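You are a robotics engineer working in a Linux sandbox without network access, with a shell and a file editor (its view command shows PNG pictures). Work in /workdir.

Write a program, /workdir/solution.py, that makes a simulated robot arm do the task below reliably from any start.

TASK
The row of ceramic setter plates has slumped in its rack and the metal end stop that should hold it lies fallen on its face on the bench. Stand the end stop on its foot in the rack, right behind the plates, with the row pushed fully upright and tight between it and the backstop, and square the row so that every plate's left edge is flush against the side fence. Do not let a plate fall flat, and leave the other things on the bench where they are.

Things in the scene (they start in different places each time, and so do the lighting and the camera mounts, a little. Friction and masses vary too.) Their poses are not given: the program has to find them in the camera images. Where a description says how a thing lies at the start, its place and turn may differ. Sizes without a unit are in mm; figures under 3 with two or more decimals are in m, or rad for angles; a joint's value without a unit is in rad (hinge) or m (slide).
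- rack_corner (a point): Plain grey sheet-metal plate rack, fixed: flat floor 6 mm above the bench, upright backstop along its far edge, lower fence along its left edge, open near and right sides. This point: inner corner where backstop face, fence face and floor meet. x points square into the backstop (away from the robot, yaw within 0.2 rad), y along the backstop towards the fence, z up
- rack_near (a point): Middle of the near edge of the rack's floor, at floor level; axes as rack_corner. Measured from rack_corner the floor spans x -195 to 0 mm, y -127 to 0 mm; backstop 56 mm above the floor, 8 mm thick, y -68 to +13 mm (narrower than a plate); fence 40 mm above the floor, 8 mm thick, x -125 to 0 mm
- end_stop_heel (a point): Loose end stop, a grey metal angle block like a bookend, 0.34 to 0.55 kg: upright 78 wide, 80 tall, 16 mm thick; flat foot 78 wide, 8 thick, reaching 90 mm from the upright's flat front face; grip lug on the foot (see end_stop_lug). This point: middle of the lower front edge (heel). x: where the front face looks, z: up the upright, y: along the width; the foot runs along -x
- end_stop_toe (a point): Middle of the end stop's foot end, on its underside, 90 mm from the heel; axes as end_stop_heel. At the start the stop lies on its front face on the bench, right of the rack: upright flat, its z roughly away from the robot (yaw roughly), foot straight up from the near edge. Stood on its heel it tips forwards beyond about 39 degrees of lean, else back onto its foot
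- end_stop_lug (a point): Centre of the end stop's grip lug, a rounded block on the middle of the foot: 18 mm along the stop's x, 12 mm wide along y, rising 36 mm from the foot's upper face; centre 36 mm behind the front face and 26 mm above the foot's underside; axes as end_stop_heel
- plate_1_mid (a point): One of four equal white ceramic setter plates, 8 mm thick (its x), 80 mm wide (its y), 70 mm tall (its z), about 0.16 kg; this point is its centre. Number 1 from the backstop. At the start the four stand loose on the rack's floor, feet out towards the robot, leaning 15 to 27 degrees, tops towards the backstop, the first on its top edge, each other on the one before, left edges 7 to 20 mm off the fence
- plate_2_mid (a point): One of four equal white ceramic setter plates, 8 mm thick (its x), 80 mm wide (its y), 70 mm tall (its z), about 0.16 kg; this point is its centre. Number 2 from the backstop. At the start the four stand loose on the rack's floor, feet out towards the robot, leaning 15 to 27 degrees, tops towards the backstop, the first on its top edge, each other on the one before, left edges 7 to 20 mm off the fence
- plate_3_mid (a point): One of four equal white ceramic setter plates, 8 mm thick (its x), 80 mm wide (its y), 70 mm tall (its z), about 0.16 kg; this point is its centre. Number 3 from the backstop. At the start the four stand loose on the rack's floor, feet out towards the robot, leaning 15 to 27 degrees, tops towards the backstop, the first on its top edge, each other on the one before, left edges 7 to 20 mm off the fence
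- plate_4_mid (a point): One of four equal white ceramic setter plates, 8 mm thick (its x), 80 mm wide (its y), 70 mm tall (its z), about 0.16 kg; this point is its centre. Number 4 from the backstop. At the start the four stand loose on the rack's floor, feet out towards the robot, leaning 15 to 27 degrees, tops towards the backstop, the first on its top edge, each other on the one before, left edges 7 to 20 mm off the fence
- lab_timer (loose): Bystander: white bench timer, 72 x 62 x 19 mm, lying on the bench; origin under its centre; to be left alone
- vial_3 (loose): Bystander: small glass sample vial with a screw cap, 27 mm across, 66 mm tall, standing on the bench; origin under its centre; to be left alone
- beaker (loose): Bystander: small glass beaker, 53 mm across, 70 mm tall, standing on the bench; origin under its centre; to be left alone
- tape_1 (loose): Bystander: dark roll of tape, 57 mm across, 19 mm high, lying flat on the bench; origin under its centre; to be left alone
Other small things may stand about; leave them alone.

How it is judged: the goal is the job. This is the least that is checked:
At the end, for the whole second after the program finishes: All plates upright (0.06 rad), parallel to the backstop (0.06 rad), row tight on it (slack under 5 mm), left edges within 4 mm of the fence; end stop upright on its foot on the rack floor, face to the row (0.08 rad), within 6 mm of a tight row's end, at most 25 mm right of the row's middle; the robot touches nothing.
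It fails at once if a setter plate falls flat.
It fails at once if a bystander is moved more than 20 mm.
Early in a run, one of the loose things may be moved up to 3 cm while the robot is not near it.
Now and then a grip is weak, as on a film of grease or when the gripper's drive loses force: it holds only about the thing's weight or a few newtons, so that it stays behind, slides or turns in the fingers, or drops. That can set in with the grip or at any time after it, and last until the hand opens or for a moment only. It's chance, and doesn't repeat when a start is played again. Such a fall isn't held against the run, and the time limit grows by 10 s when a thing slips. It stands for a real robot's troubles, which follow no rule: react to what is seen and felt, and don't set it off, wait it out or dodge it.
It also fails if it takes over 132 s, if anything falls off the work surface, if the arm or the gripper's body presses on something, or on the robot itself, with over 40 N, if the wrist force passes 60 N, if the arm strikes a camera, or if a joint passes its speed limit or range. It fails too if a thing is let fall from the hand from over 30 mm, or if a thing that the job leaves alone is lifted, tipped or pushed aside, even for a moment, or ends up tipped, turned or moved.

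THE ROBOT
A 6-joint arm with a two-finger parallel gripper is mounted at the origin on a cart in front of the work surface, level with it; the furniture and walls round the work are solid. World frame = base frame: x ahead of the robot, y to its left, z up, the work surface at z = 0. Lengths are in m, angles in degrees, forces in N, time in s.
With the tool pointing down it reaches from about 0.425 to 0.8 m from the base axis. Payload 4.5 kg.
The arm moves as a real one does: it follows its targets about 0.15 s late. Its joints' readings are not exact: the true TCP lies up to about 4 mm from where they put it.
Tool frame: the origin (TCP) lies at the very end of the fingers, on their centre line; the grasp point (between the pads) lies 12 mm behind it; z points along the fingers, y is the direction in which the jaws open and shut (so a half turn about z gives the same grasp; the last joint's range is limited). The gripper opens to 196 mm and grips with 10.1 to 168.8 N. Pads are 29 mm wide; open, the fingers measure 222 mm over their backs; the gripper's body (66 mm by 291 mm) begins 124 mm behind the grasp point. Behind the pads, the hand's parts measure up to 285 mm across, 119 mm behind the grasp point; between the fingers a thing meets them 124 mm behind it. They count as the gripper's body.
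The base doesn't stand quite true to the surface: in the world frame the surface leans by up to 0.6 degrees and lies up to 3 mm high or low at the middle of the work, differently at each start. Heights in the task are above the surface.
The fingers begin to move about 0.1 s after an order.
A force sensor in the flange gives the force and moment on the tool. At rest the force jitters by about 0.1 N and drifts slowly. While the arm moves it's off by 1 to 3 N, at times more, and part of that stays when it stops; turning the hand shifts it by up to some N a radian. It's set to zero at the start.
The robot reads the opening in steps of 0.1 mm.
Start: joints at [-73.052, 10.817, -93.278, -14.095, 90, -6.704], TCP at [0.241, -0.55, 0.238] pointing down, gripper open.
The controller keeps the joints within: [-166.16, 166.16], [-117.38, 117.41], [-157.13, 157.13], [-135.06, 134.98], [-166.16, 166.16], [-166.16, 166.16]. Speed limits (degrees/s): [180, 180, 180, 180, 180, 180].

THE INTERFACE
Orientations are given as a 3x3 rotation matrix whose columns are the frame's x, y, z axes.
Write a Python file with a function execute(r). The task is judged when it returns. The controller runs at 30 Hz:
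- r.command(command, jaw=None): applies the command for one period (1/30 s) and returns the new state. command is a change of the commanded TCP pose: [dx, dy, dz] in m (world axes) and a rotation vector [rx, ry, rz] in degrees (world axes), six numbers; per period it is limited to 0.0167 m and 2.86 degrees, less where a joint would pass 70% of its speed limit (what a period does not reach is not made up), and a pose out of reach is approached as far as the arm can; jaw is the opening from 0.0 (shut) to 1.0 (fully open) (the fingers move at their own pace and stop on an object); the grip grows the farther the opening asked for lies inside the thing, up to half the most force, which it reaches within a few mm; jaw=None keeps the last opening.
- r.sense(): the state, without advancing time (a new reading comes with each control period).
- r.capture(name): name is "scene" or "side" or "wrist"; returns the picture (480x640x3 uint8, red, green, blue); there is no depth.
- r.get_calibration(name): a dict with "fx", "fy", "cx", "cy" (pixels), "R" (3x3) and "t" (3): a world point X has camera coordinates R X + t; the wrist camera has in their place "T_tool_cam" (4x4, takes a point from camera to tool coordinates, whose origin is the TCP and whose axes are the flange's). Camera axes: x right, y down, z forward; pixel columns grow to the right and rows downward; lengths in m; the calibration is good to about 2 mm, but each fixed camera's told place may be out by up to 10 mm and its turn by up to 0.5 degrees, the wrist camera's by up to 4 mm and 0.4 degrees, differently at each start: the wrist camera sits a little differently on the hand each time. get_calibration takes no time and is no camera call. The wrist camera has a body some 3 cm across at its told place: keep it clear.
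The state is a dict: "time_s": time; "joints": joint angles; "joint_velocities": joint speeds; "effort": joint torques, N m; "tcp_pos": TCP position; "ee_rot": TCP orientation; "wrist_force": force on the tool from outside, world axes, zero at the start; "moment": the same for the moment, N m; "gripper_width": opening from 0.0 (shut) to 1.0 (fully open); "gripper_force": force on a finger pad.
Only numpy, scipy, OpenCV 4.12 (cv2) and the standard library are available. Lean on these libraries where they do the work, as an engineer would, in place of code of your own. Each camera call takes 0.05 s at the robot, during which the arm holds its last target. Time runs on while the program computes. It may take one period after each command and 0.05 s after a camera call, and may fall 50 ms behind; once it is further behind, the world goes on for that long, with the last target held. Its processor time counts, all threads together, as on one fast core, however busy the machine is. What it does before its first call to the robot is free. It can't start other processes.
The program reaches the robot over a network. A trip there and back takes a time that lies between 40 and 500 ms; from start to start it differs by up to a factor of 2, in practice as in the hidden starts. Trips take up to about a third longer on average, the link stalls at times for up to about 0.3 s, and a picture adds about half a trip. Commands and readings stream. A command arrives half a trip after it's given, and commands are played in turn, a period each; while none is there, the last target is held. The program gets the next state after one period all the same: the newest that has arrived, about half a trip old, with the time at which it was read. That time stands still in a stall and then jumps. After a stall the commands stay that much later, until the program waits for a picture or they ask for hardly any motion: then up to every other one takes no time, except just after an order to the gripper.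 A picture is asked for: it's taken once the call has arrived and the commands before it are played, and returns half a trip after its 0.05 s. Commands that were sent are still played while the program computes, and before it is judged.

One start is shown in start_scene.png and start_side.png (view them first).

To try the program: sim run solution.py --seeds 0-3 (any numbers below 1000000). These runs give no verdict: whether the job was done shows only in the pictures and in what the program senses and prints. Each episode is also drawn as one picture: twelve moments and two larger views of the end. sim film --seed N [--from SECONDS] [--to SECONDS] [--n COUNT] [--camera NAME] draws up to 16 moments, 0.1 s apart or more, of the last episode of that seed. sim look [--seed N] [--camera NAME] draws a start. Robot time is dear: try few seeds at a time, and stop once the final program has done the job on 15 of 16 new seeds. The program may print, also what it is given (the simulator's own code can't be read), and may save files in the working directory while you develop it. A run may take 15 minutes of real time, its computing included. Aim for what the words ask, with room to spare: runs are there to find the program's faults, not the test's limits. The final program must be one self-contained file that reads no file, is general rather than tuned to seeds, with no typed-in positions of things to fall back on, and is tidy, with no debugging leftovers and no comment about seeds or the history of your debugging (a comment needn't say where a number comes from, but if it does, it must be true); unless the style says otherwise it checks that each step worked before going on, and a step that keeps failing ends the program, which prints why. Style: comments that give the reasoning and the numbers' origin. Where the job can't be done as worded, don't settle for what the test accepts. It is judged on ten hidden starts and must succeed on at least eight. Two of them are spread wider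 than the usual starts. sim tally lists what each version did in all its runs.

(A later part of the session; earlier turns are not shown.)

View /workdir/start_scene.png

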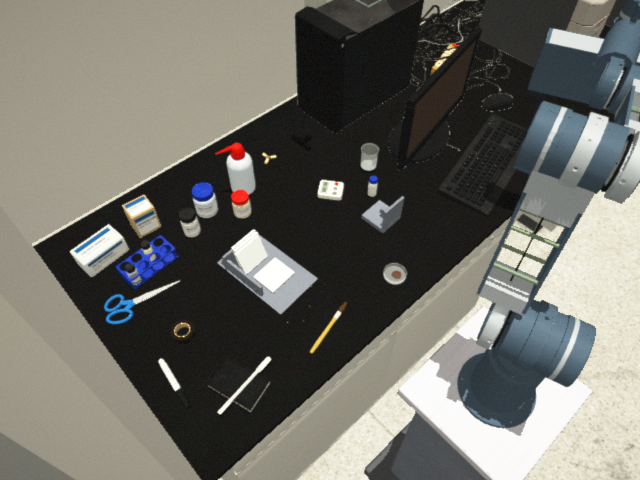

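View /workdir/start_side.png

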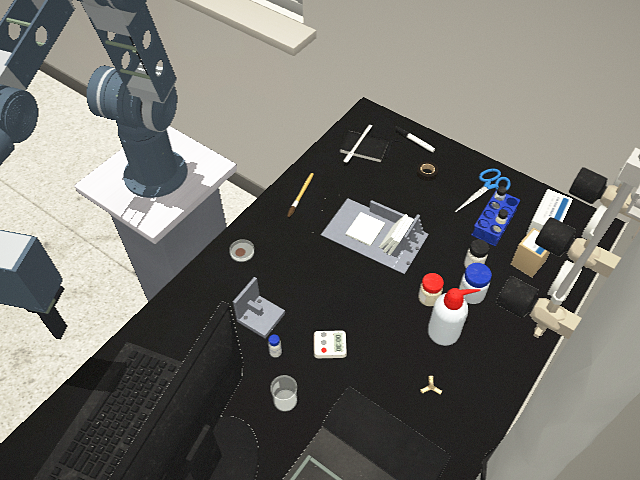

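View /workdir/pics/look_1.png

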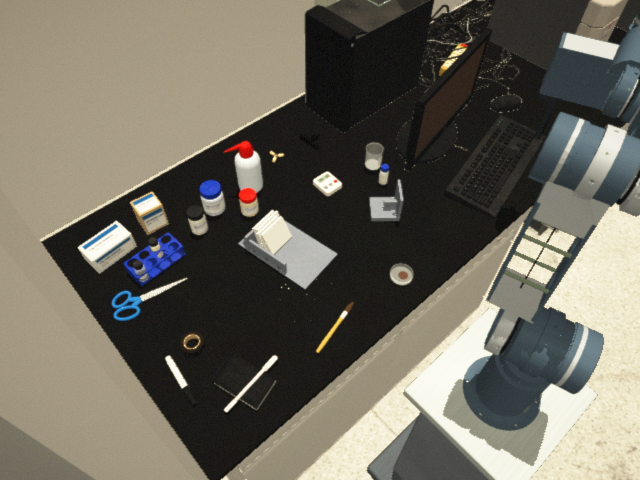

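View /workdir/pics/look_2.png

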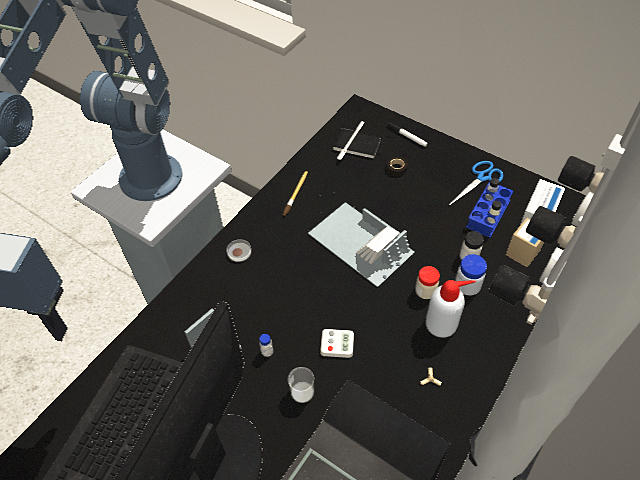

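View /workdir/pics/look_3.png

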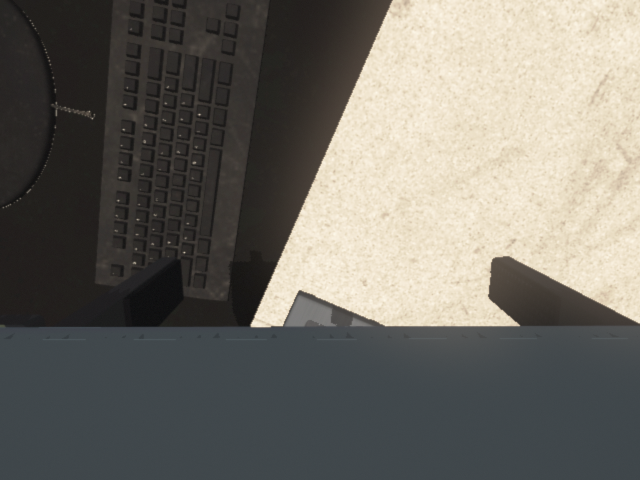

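```bash
cd /workdir; mkdir -p looks; for s in 0 1 2 3 4 5 6 7 8 9 10 11; do for c in scene side; do f=$(sim look --seed $s --camera $c | awk '{print $2}'); cp $f looks/${c}_$s.png; done; done
python3 -c "
import cv2,numpy as np
for c,(y,x) in dict(scene=(130,190),side=(170,180)).items():
  ims=[cv2.resize(cv2.imread(f'looks/{c}_{s}.png')[y:y+220,x:x+280],None,fx=1.8,fy=1.8,interpolation=cv2.INTER_CUBIC) for s in range(12)]
  cv2.imwrite(f'z_{c}.png',np.vstack([np.hstack(ims[i*3:i*3+3]) for i in range(4)]))
"
cat > probe.py <<'E'
import numpy as np
def execute(r):
    np.set_printoptions(precision=4,suppress=True)
    for n in ('scene','side','wrist'): print(n,r.get_calibration(n))
    print(r.sense())
    for i in range(3):
        r.capture('scene'); print(r.sense()['time_s'])
E
sim run probe.py --seeds 0
```

View /workdir/z_scene.png

View /workdir/z_side.png

```text
seed 0: ran (3.73 s)
  peaks (forces smoothed over 0.04 s; joint_speed as a share of its limit): {'wrist_N': 0.03, 'joint_speed': 0.0}
  printed:
    scene {'fx': 519.3919381819345, 'fy': 519.3919381819345, 'cx': 314.6387333387346, 'cy': 232.4404615222062, 'R': array([[-0.7037, -0.7102, -0.021 ],
           [-0.563 ,  0.5754, -0.5933],
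           [ 0.4334, -0.4056, -0.8047]]), 't': array([0.3887, 0.3302, 1.1779])}
    side {'fx': 630.2669562283688, 'fy': 630.2669562283688, 'cx': 329.2092924127697, 'cy': 236.5067583771391, 'R': array([[ 0.8181,  0.575 , -0.0112],
           [ 0.4545, -0.6584, -0.6   ],
           [-0.3524,  0.4857, -0.7999]]), 't': array([-0.4547, -0.1736,  1.7047])}
    wrist {'fx': 398.46373778122455, 'fy': 398.46373778122455, 'cx': 318.33778837273366, 'cy': 238.5859391816263, 'T_tool_cam': array([[ 0.0017, -0.9762, -0.2167,  0.0769],
           [ 1.    ,  0.0017, -0.0001, -0.0127],
           [ 0.0004, -0.2167,  0.9762, -0.2455],
           [ 0.    ,  0.    ,  0.    ,  1.    ]])}
    {'time_s': 0.0, 'joints': array([-73.0522,  10.8221, -93.3216, -14.0729,  90.0002,  -6.7039]), 'joint_velocities': array([ 0.0281, -0.0605, -0.0595, -0.0022, -0.0374,  0.0032]), 'effort': array([ -0.0851, -42.8001,  29.2498,  -8.2121,   0.001 ,   0.0022]), 'tcp_pos': array([ 0.2406, -0.5492,  0.238 ]), 'ee_rot': array([[ 0.4012, -0.916 , -0.0004],
           [-0.916 , -0.4012,  0.0012],
           [-0.0012, -0.0001, -1.    ]]), 'wrist_force': array([0., 0., 0.]), 'moment': array([-0.    , -0.0007,  0.0004]), 'gripper_force': 0.0, 'gripper_width': 1.0001781170483461}
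    0.5417
    1.375
    2.2
1 run
```

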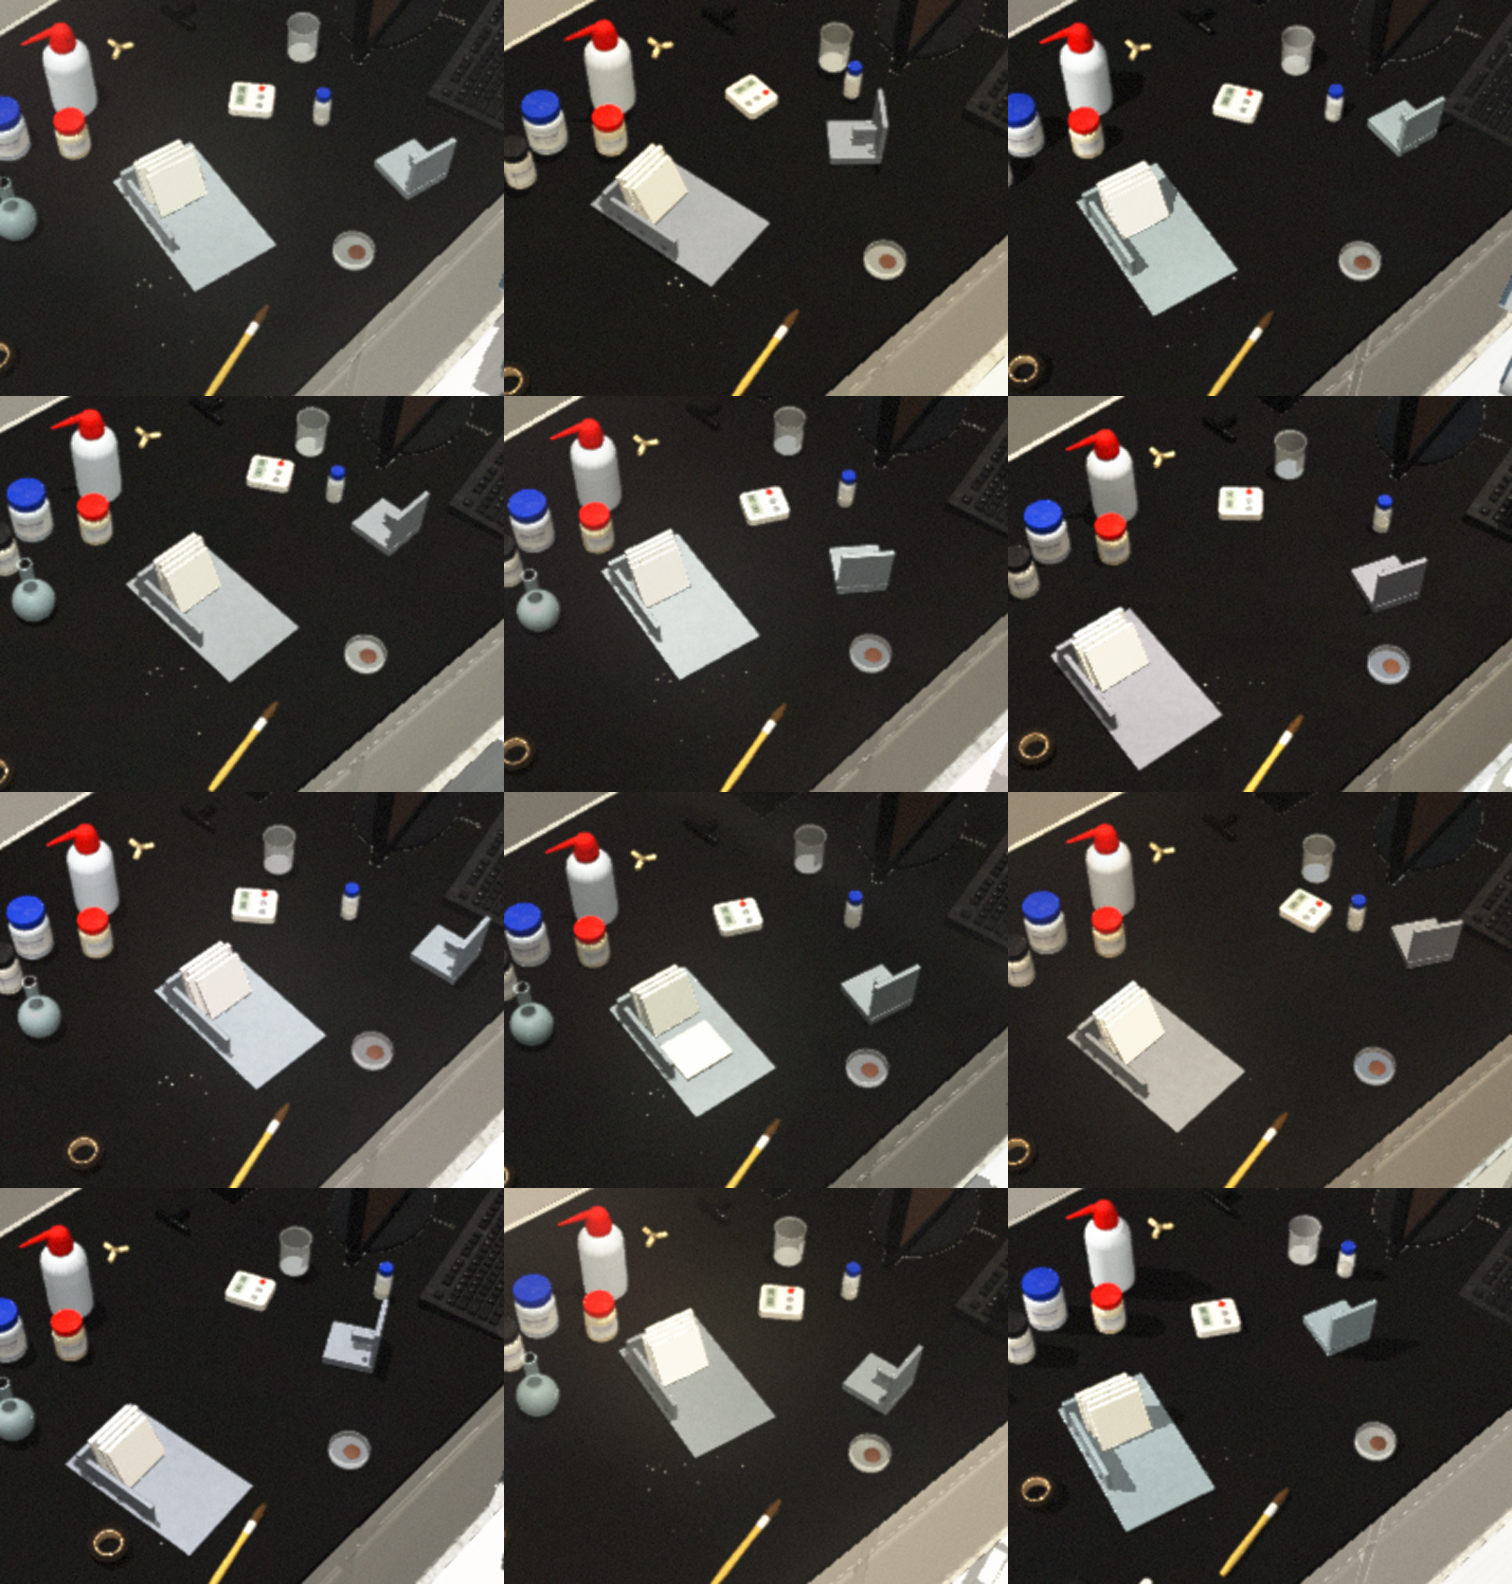

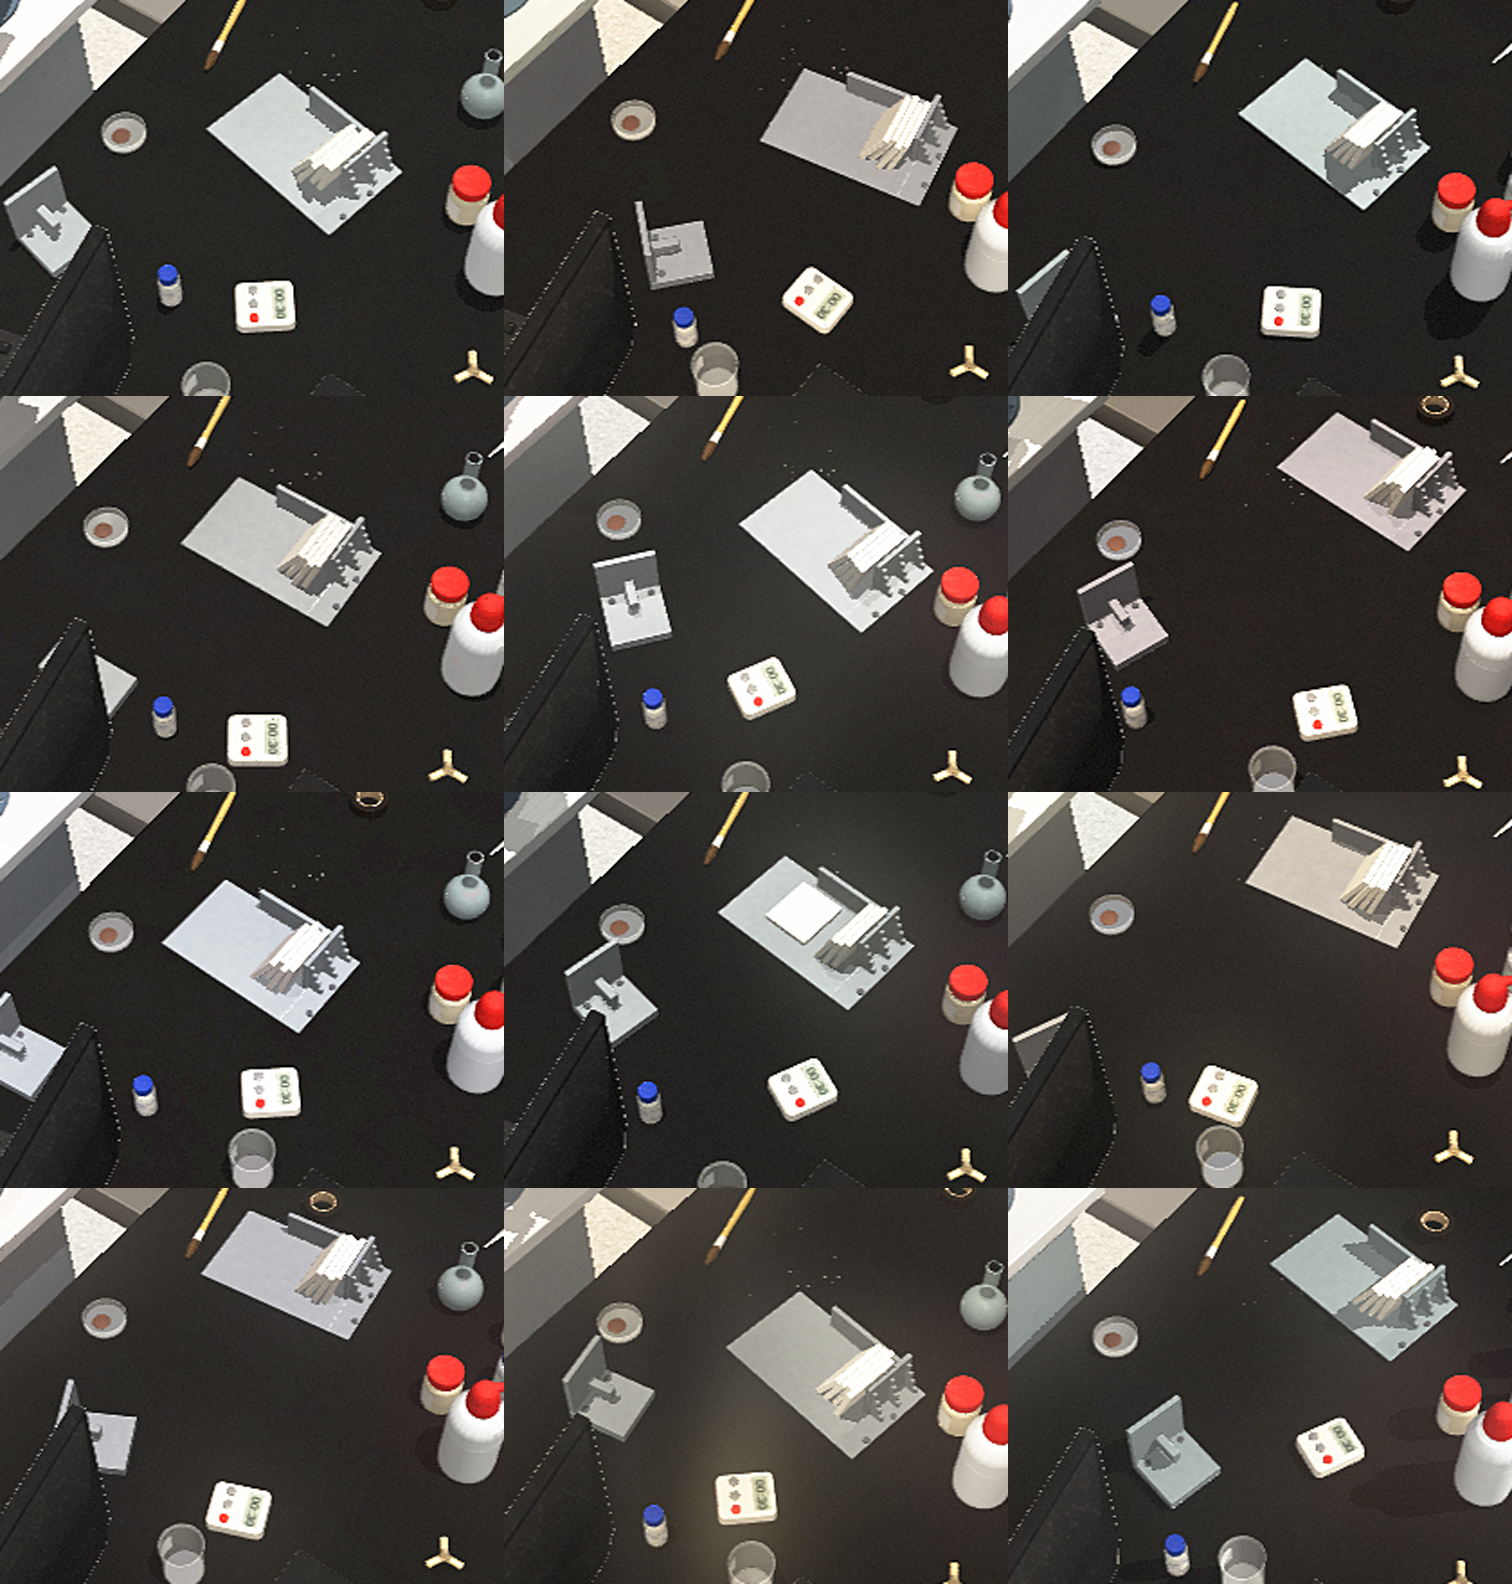

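```bash
cd /workdir; python3 -c "
import cv2,numpy as np
a=[cv2.imread('looks/side_7.png')[200:300,295:425],cv2.imread('looks/side_6.png')[210:310,260:390],cv2.imread('looks/scene_7.png')[215:315,230:360],cv2.imread('start_side.png')[185:285,310:440]]
a=[cv2.resize(x,None,fx=6,fy=6,interpolation=cv2.INTER_CUBIC) for x in a]
cv2.imwrite('z.png',np.vstack([np.hstack(a[:2]),np.hstack(a[2:])]))"; ls pics | tail -5; ls
```

View /workdir/z.png

```text
look_5.png
look_6.png
look_7.png
look_8.png
look_9.png
looks
pics
probe.py
start_scene.png
start_side.png
z.png
z_scene.png
z_side.png
```

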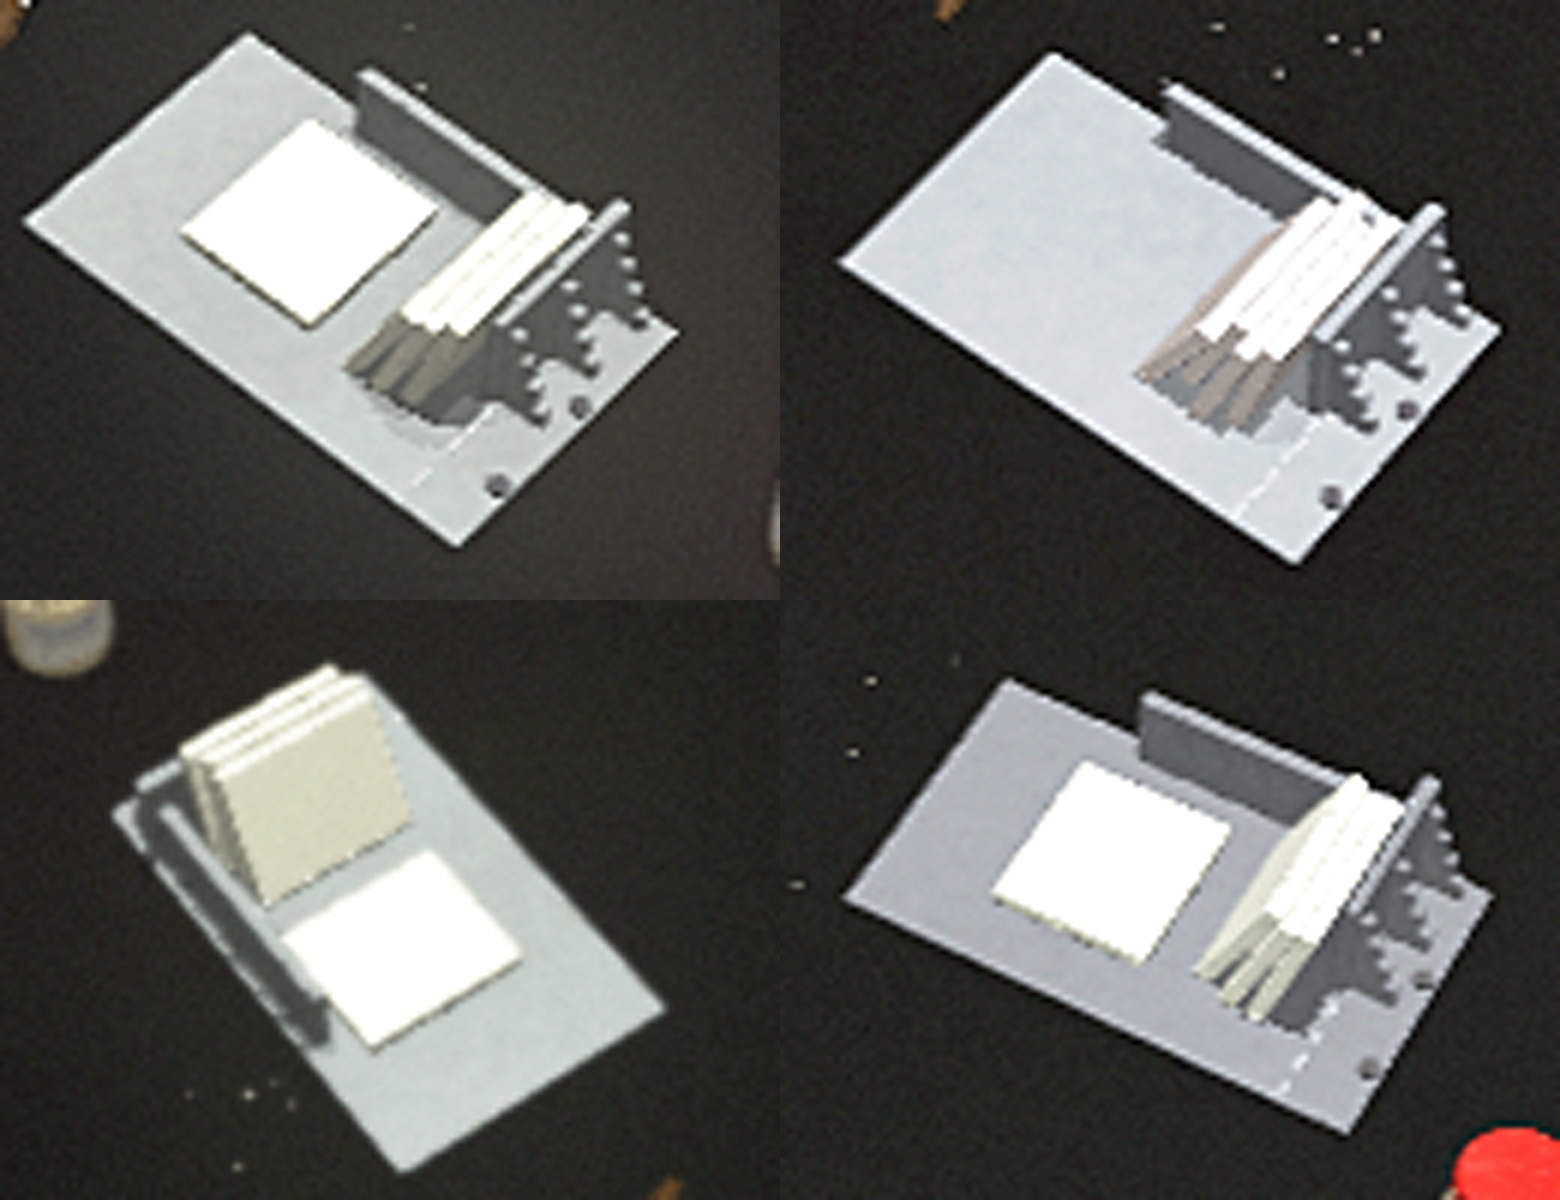

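```bash
cd /workdir; sim run probe.py --seeds 7 | cut -c1-200 | (head -3; tail -5); time (for s in $(seq 12 71); do f=$(sim look --seed $s --camera scene | awk '{print $2}'); cp $f looks/scene_$s.png; done)
python3 -c "
import cv2,numpy as np
y,x=130,190
for k in range(2):
  ims=[]
  for s in range(12+30*k,42+30*k):
    im=cv2.resize(cv2.imread(f'looks/scene_{s}.png')[y:y+220,x:x+280],None,fx=1.25,fy=1.25,interpolation=cv2.INTER_CUBIC);cv2.putText(im,str(s),(5,265),0,.7,(0,255,255),2);ims.append(im)
  cv2.imwrite(f'z{k}.png',np.vstack([np.hstack(ims[i*5:i*5+5]) for i in range(6)]))
"
```

```text
seed 7: ran (2.84 s)
  peaks (forces smoothed over 0.04 s; joint_speed as a share of its limit): {'wrist_N': 0.03, 'joint_speed': 0.0}
  printed:

real	2m16.215s
user	0m1.623s
sys	0m0.531s
```

View /workdir/z0.png

View /workdir/z1.png

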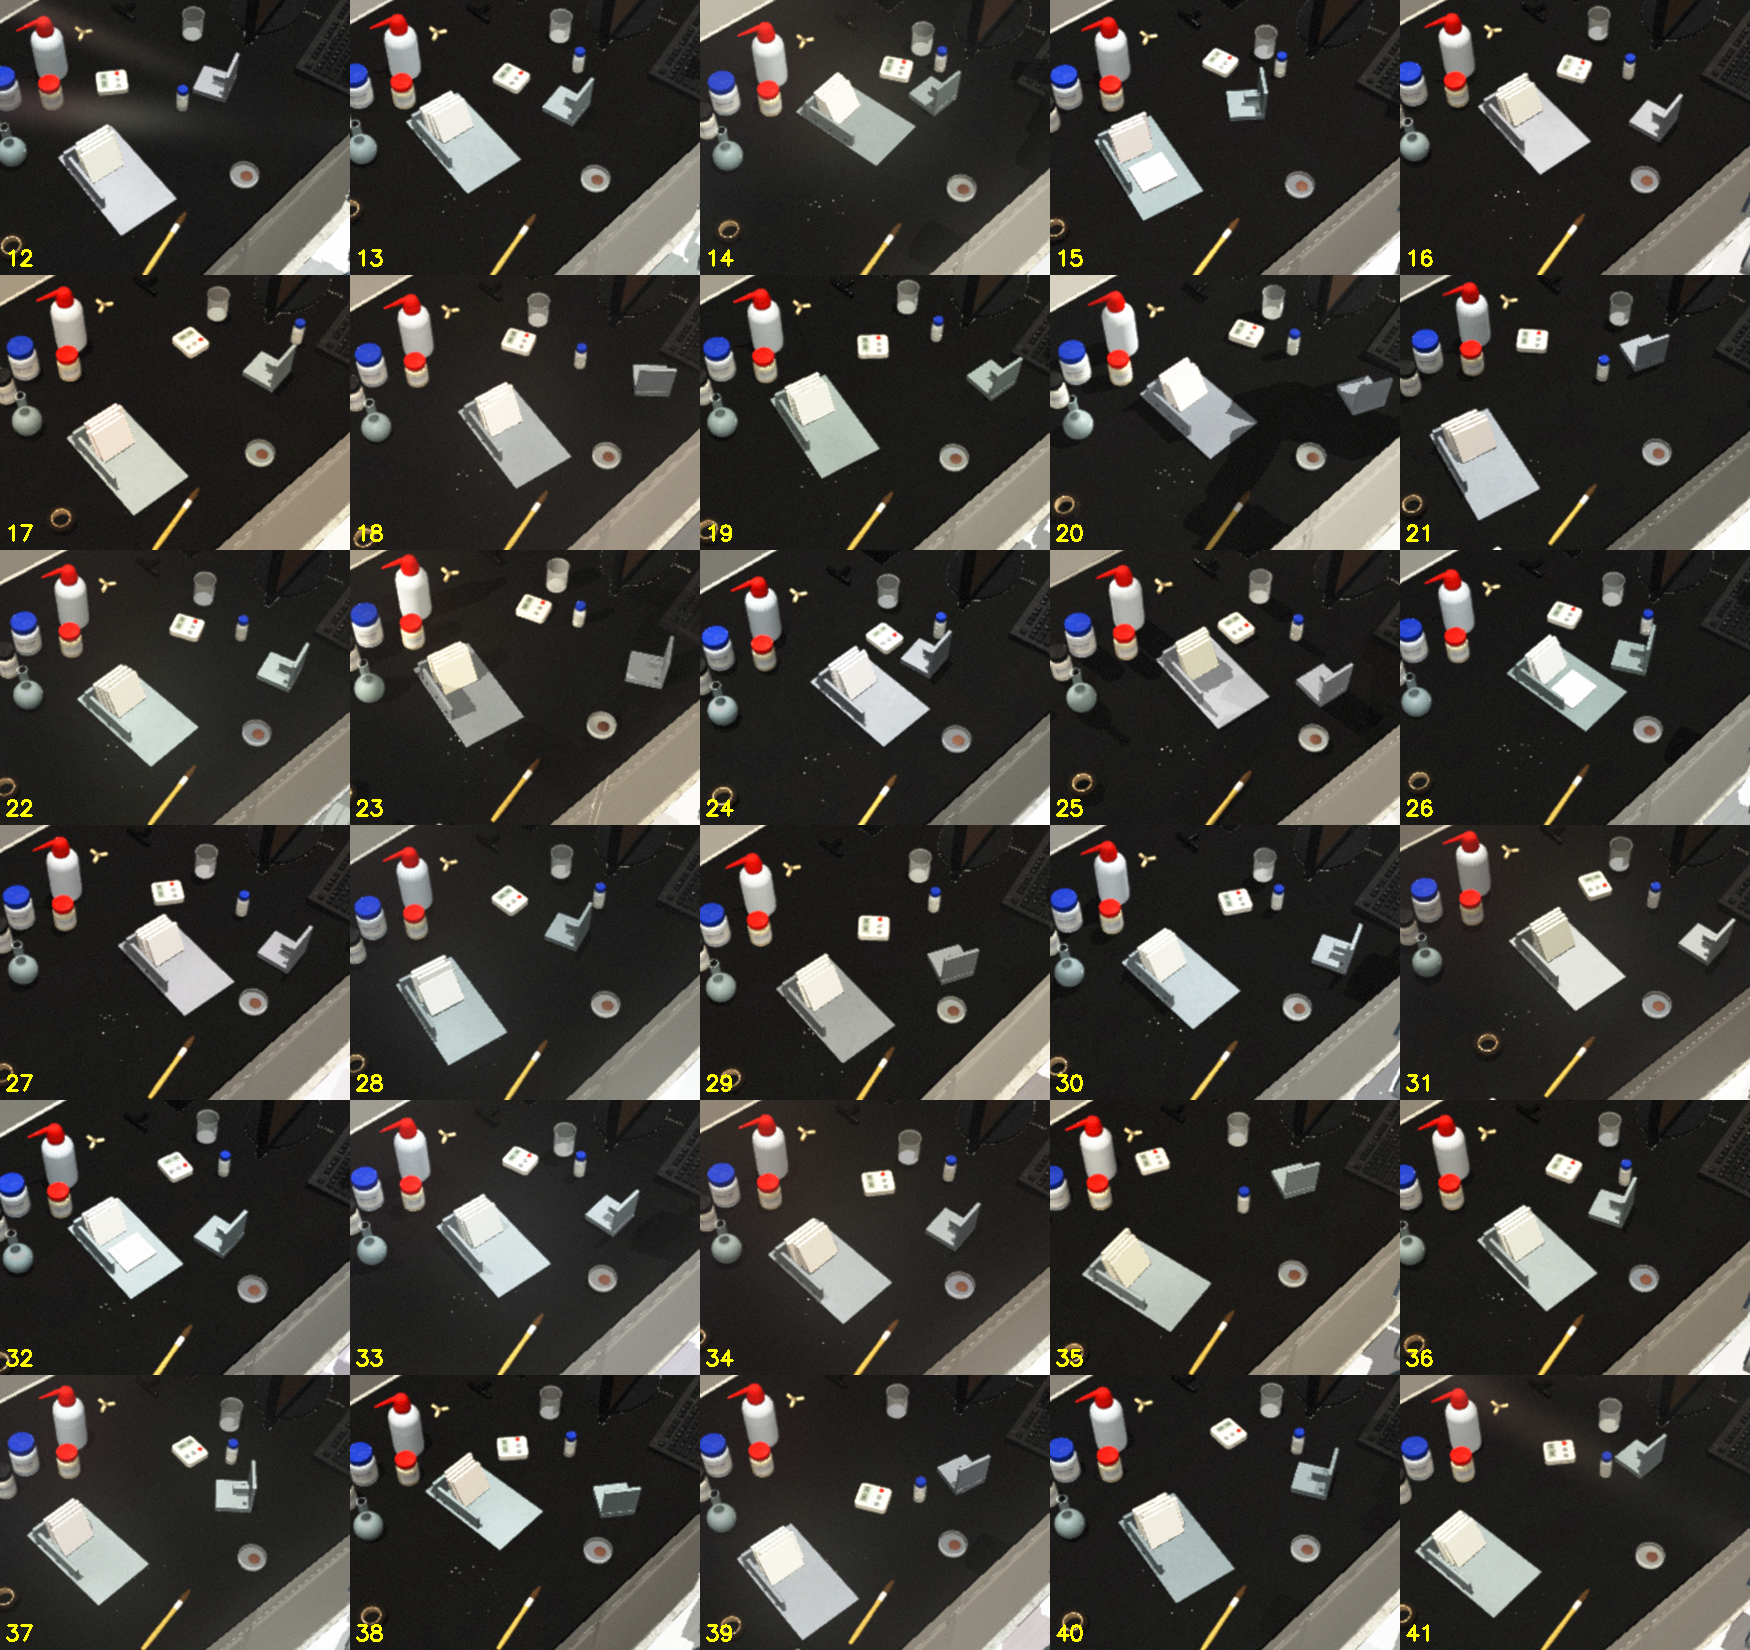

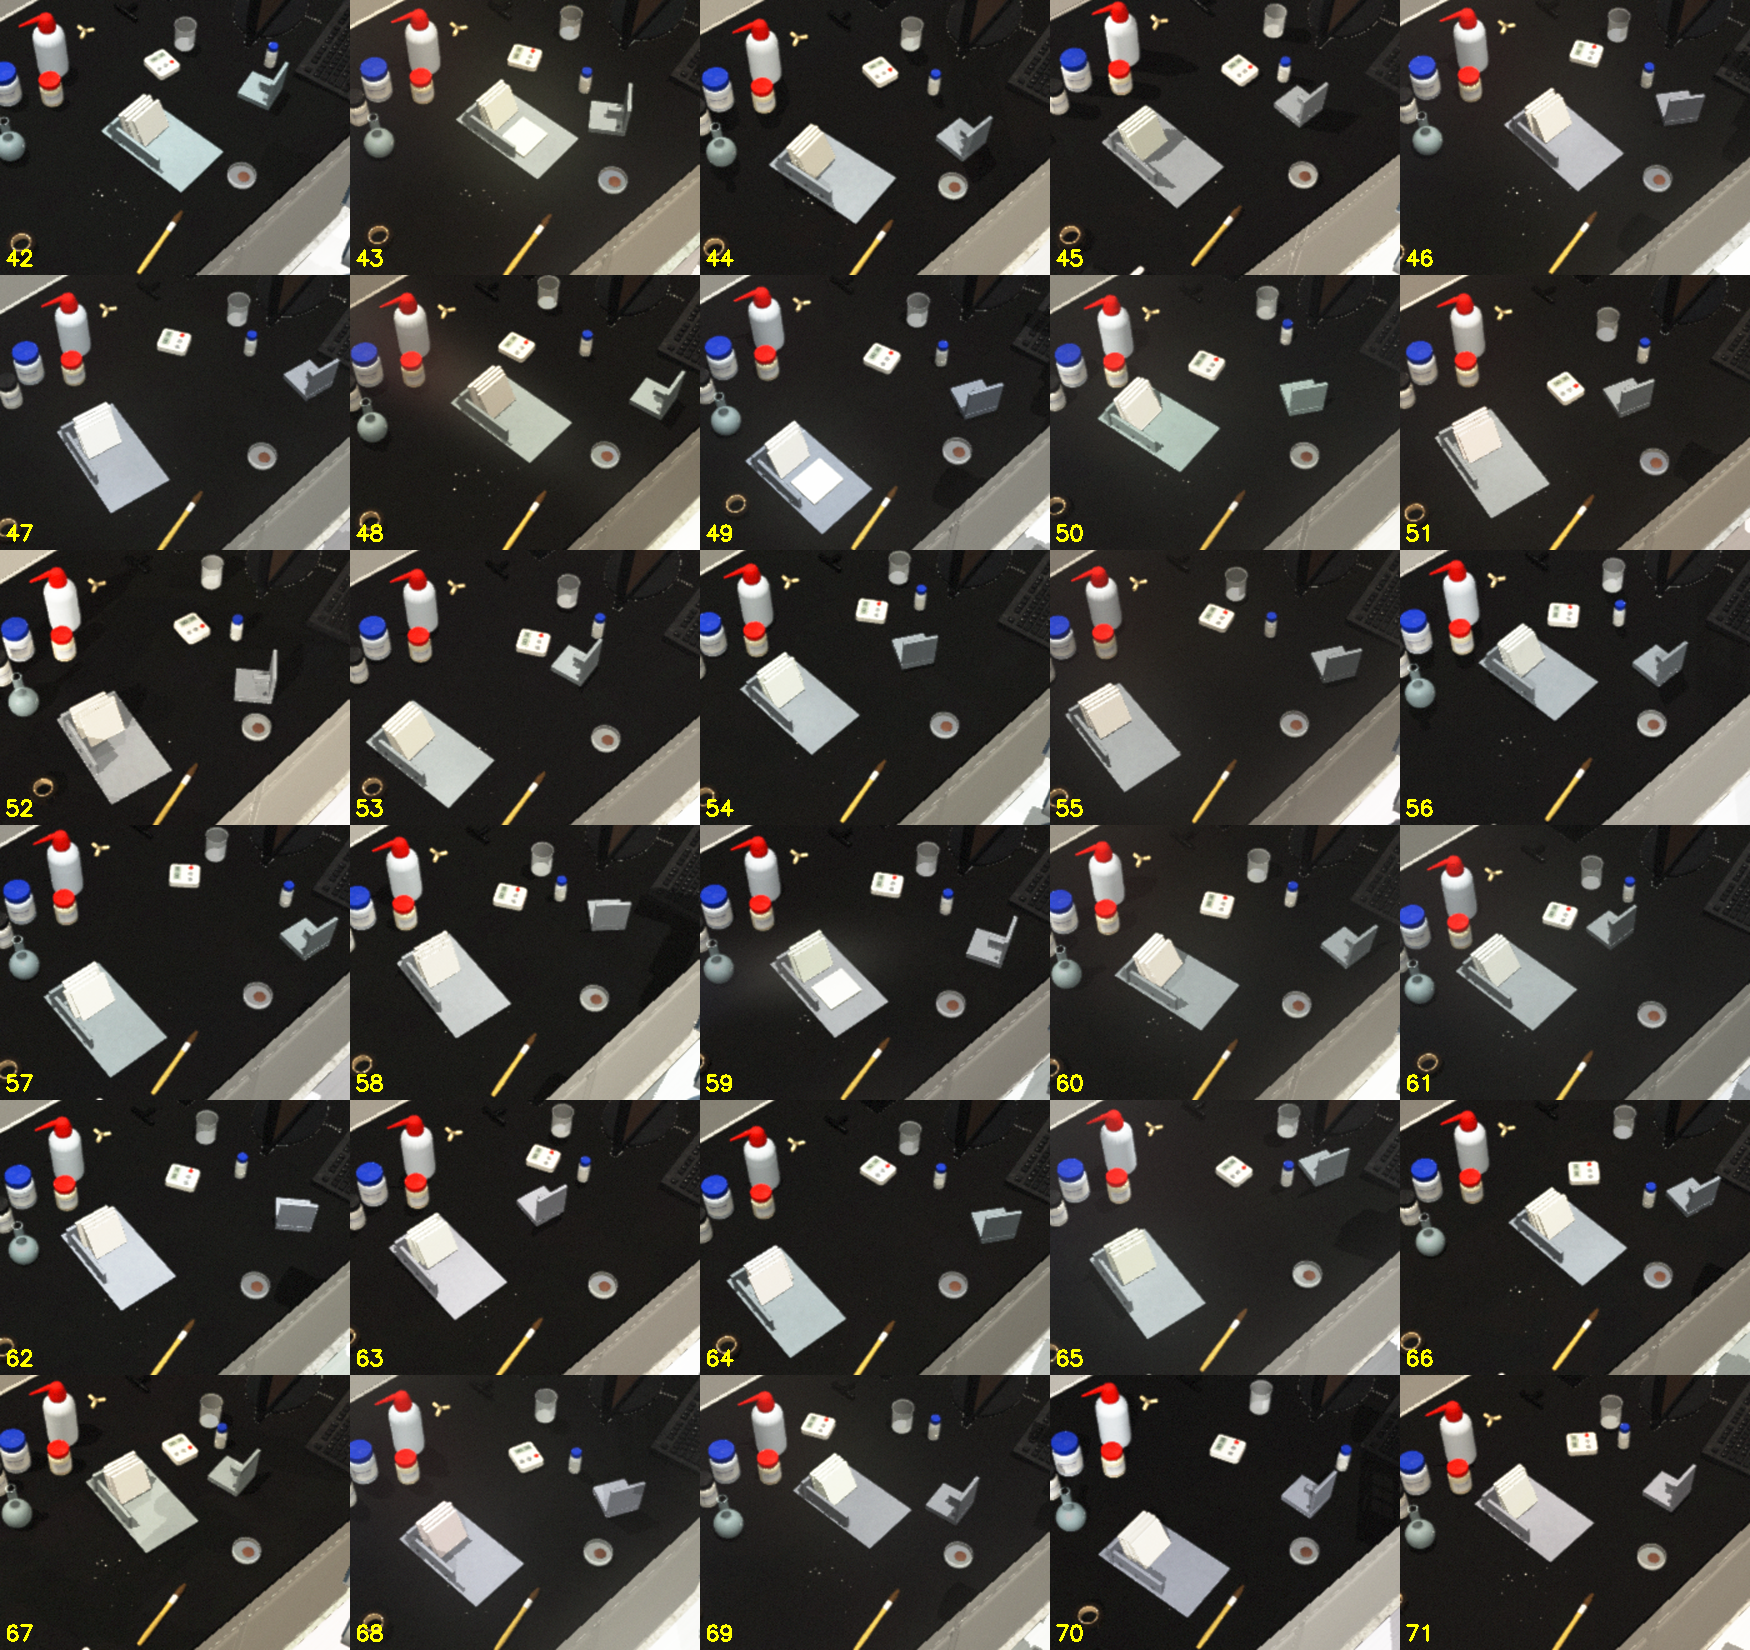

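```bash
cd /workdir; sim tally; cat > cal0.py <<'E'
import numpy as np,cv2
SC=dict(fx=519.39,fy=519.39,cx=314.64,cy=232.44,R=np.array([[-0.7037,-0.7102,-0.021],[-0.563,0.5754,-0.5933],[0.4334,-0.4056,-0.8047]]),t=np.array([0.3887,0.3302,1.1779]))
SI=dict(fx=630.27,fy=630.27,cx=329.21,cy=236.51,R=np.array([[0.8181,0.575,-0.0112],[0.4545,-0.6584,-0.6],[-0.3524,0.4857,-0.7999]]),t=np.array([-0.4547,-0.1736,1.7047]))
def P(c): return np.array([[c['fx'],0,c['cx']],[0,c['fy'],c['cy']],[0,0,1]])@np.c_[c['R'],c['t']]
def tri(a,b):
    X=cv2.triangulatePoints(P(SC),P(SI),np.array(a,float),np.array(b,float))[:,0];return X[:3]/X[3]
def plane(c,u,z=0):
    o=-c['R'].T@c['t'];d=c['R'].T@np.array([(u[0]-c['cx'])/c['fx'],(u[1]-c['cy'])/c['fy'],1]);return o+d*(z-o[2])/d[2]
E
python3 -c "
from cal0 import *
for c in SC,SI: print(-c['R'].T@c['t'])
out=[]
for n,c in (('scene',SC),('side',SI)):
  im=cv2.imread(f'looks/{n}_0.png'); im=(255*(im/255)**.6).astype(np.uint8)
  cv2.imwrite(f'z_{n}.png',cv2.resize(im,None,fx=2,fy=2,interpolation=cv2.INTER_CUBIC))
  H=P(c)[:,[0,1,3]]@np.array([[0,-.001,1.1],[-.001,0,.6],[0,0,1]])
  o=cv2.warpPerspective(im,H,(1300,900),flags=cv2.WARP_INVERSE_MAP|1)
  for k in range(13): cv2.line(o,(k*100,0),(k*100,900),(0,120,0));cv2.putText(o,'%.1f'%(.6-k/10),(k*100,15),0,.5,(0,255,255))
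  for k in range(9): cv2.line(o,(0,k*100),(1300,k*100),(0,120,0));cv2.putText(o,'%.1f'%(1.1-k/10),(0,k*100),0,.5,(0,255,255))
  out.append(o)
cv2.imwrite('z.png',out[0])
"
```

View /workdir/z.png

View /workdir/z_scene.png

View /workdir/z_side.png

```text
version 1, probe.py: 2 runs, on seeds 0,7; peak wrist force 0 N, highest fall 0 mm, largest shift of a thing to be left alone 0 mm
The program as it stands hasn't run.
[-0.05107107  0.5638139   1.15192649]
[ 1.05162755 -0.68081853  1.25433689]
```

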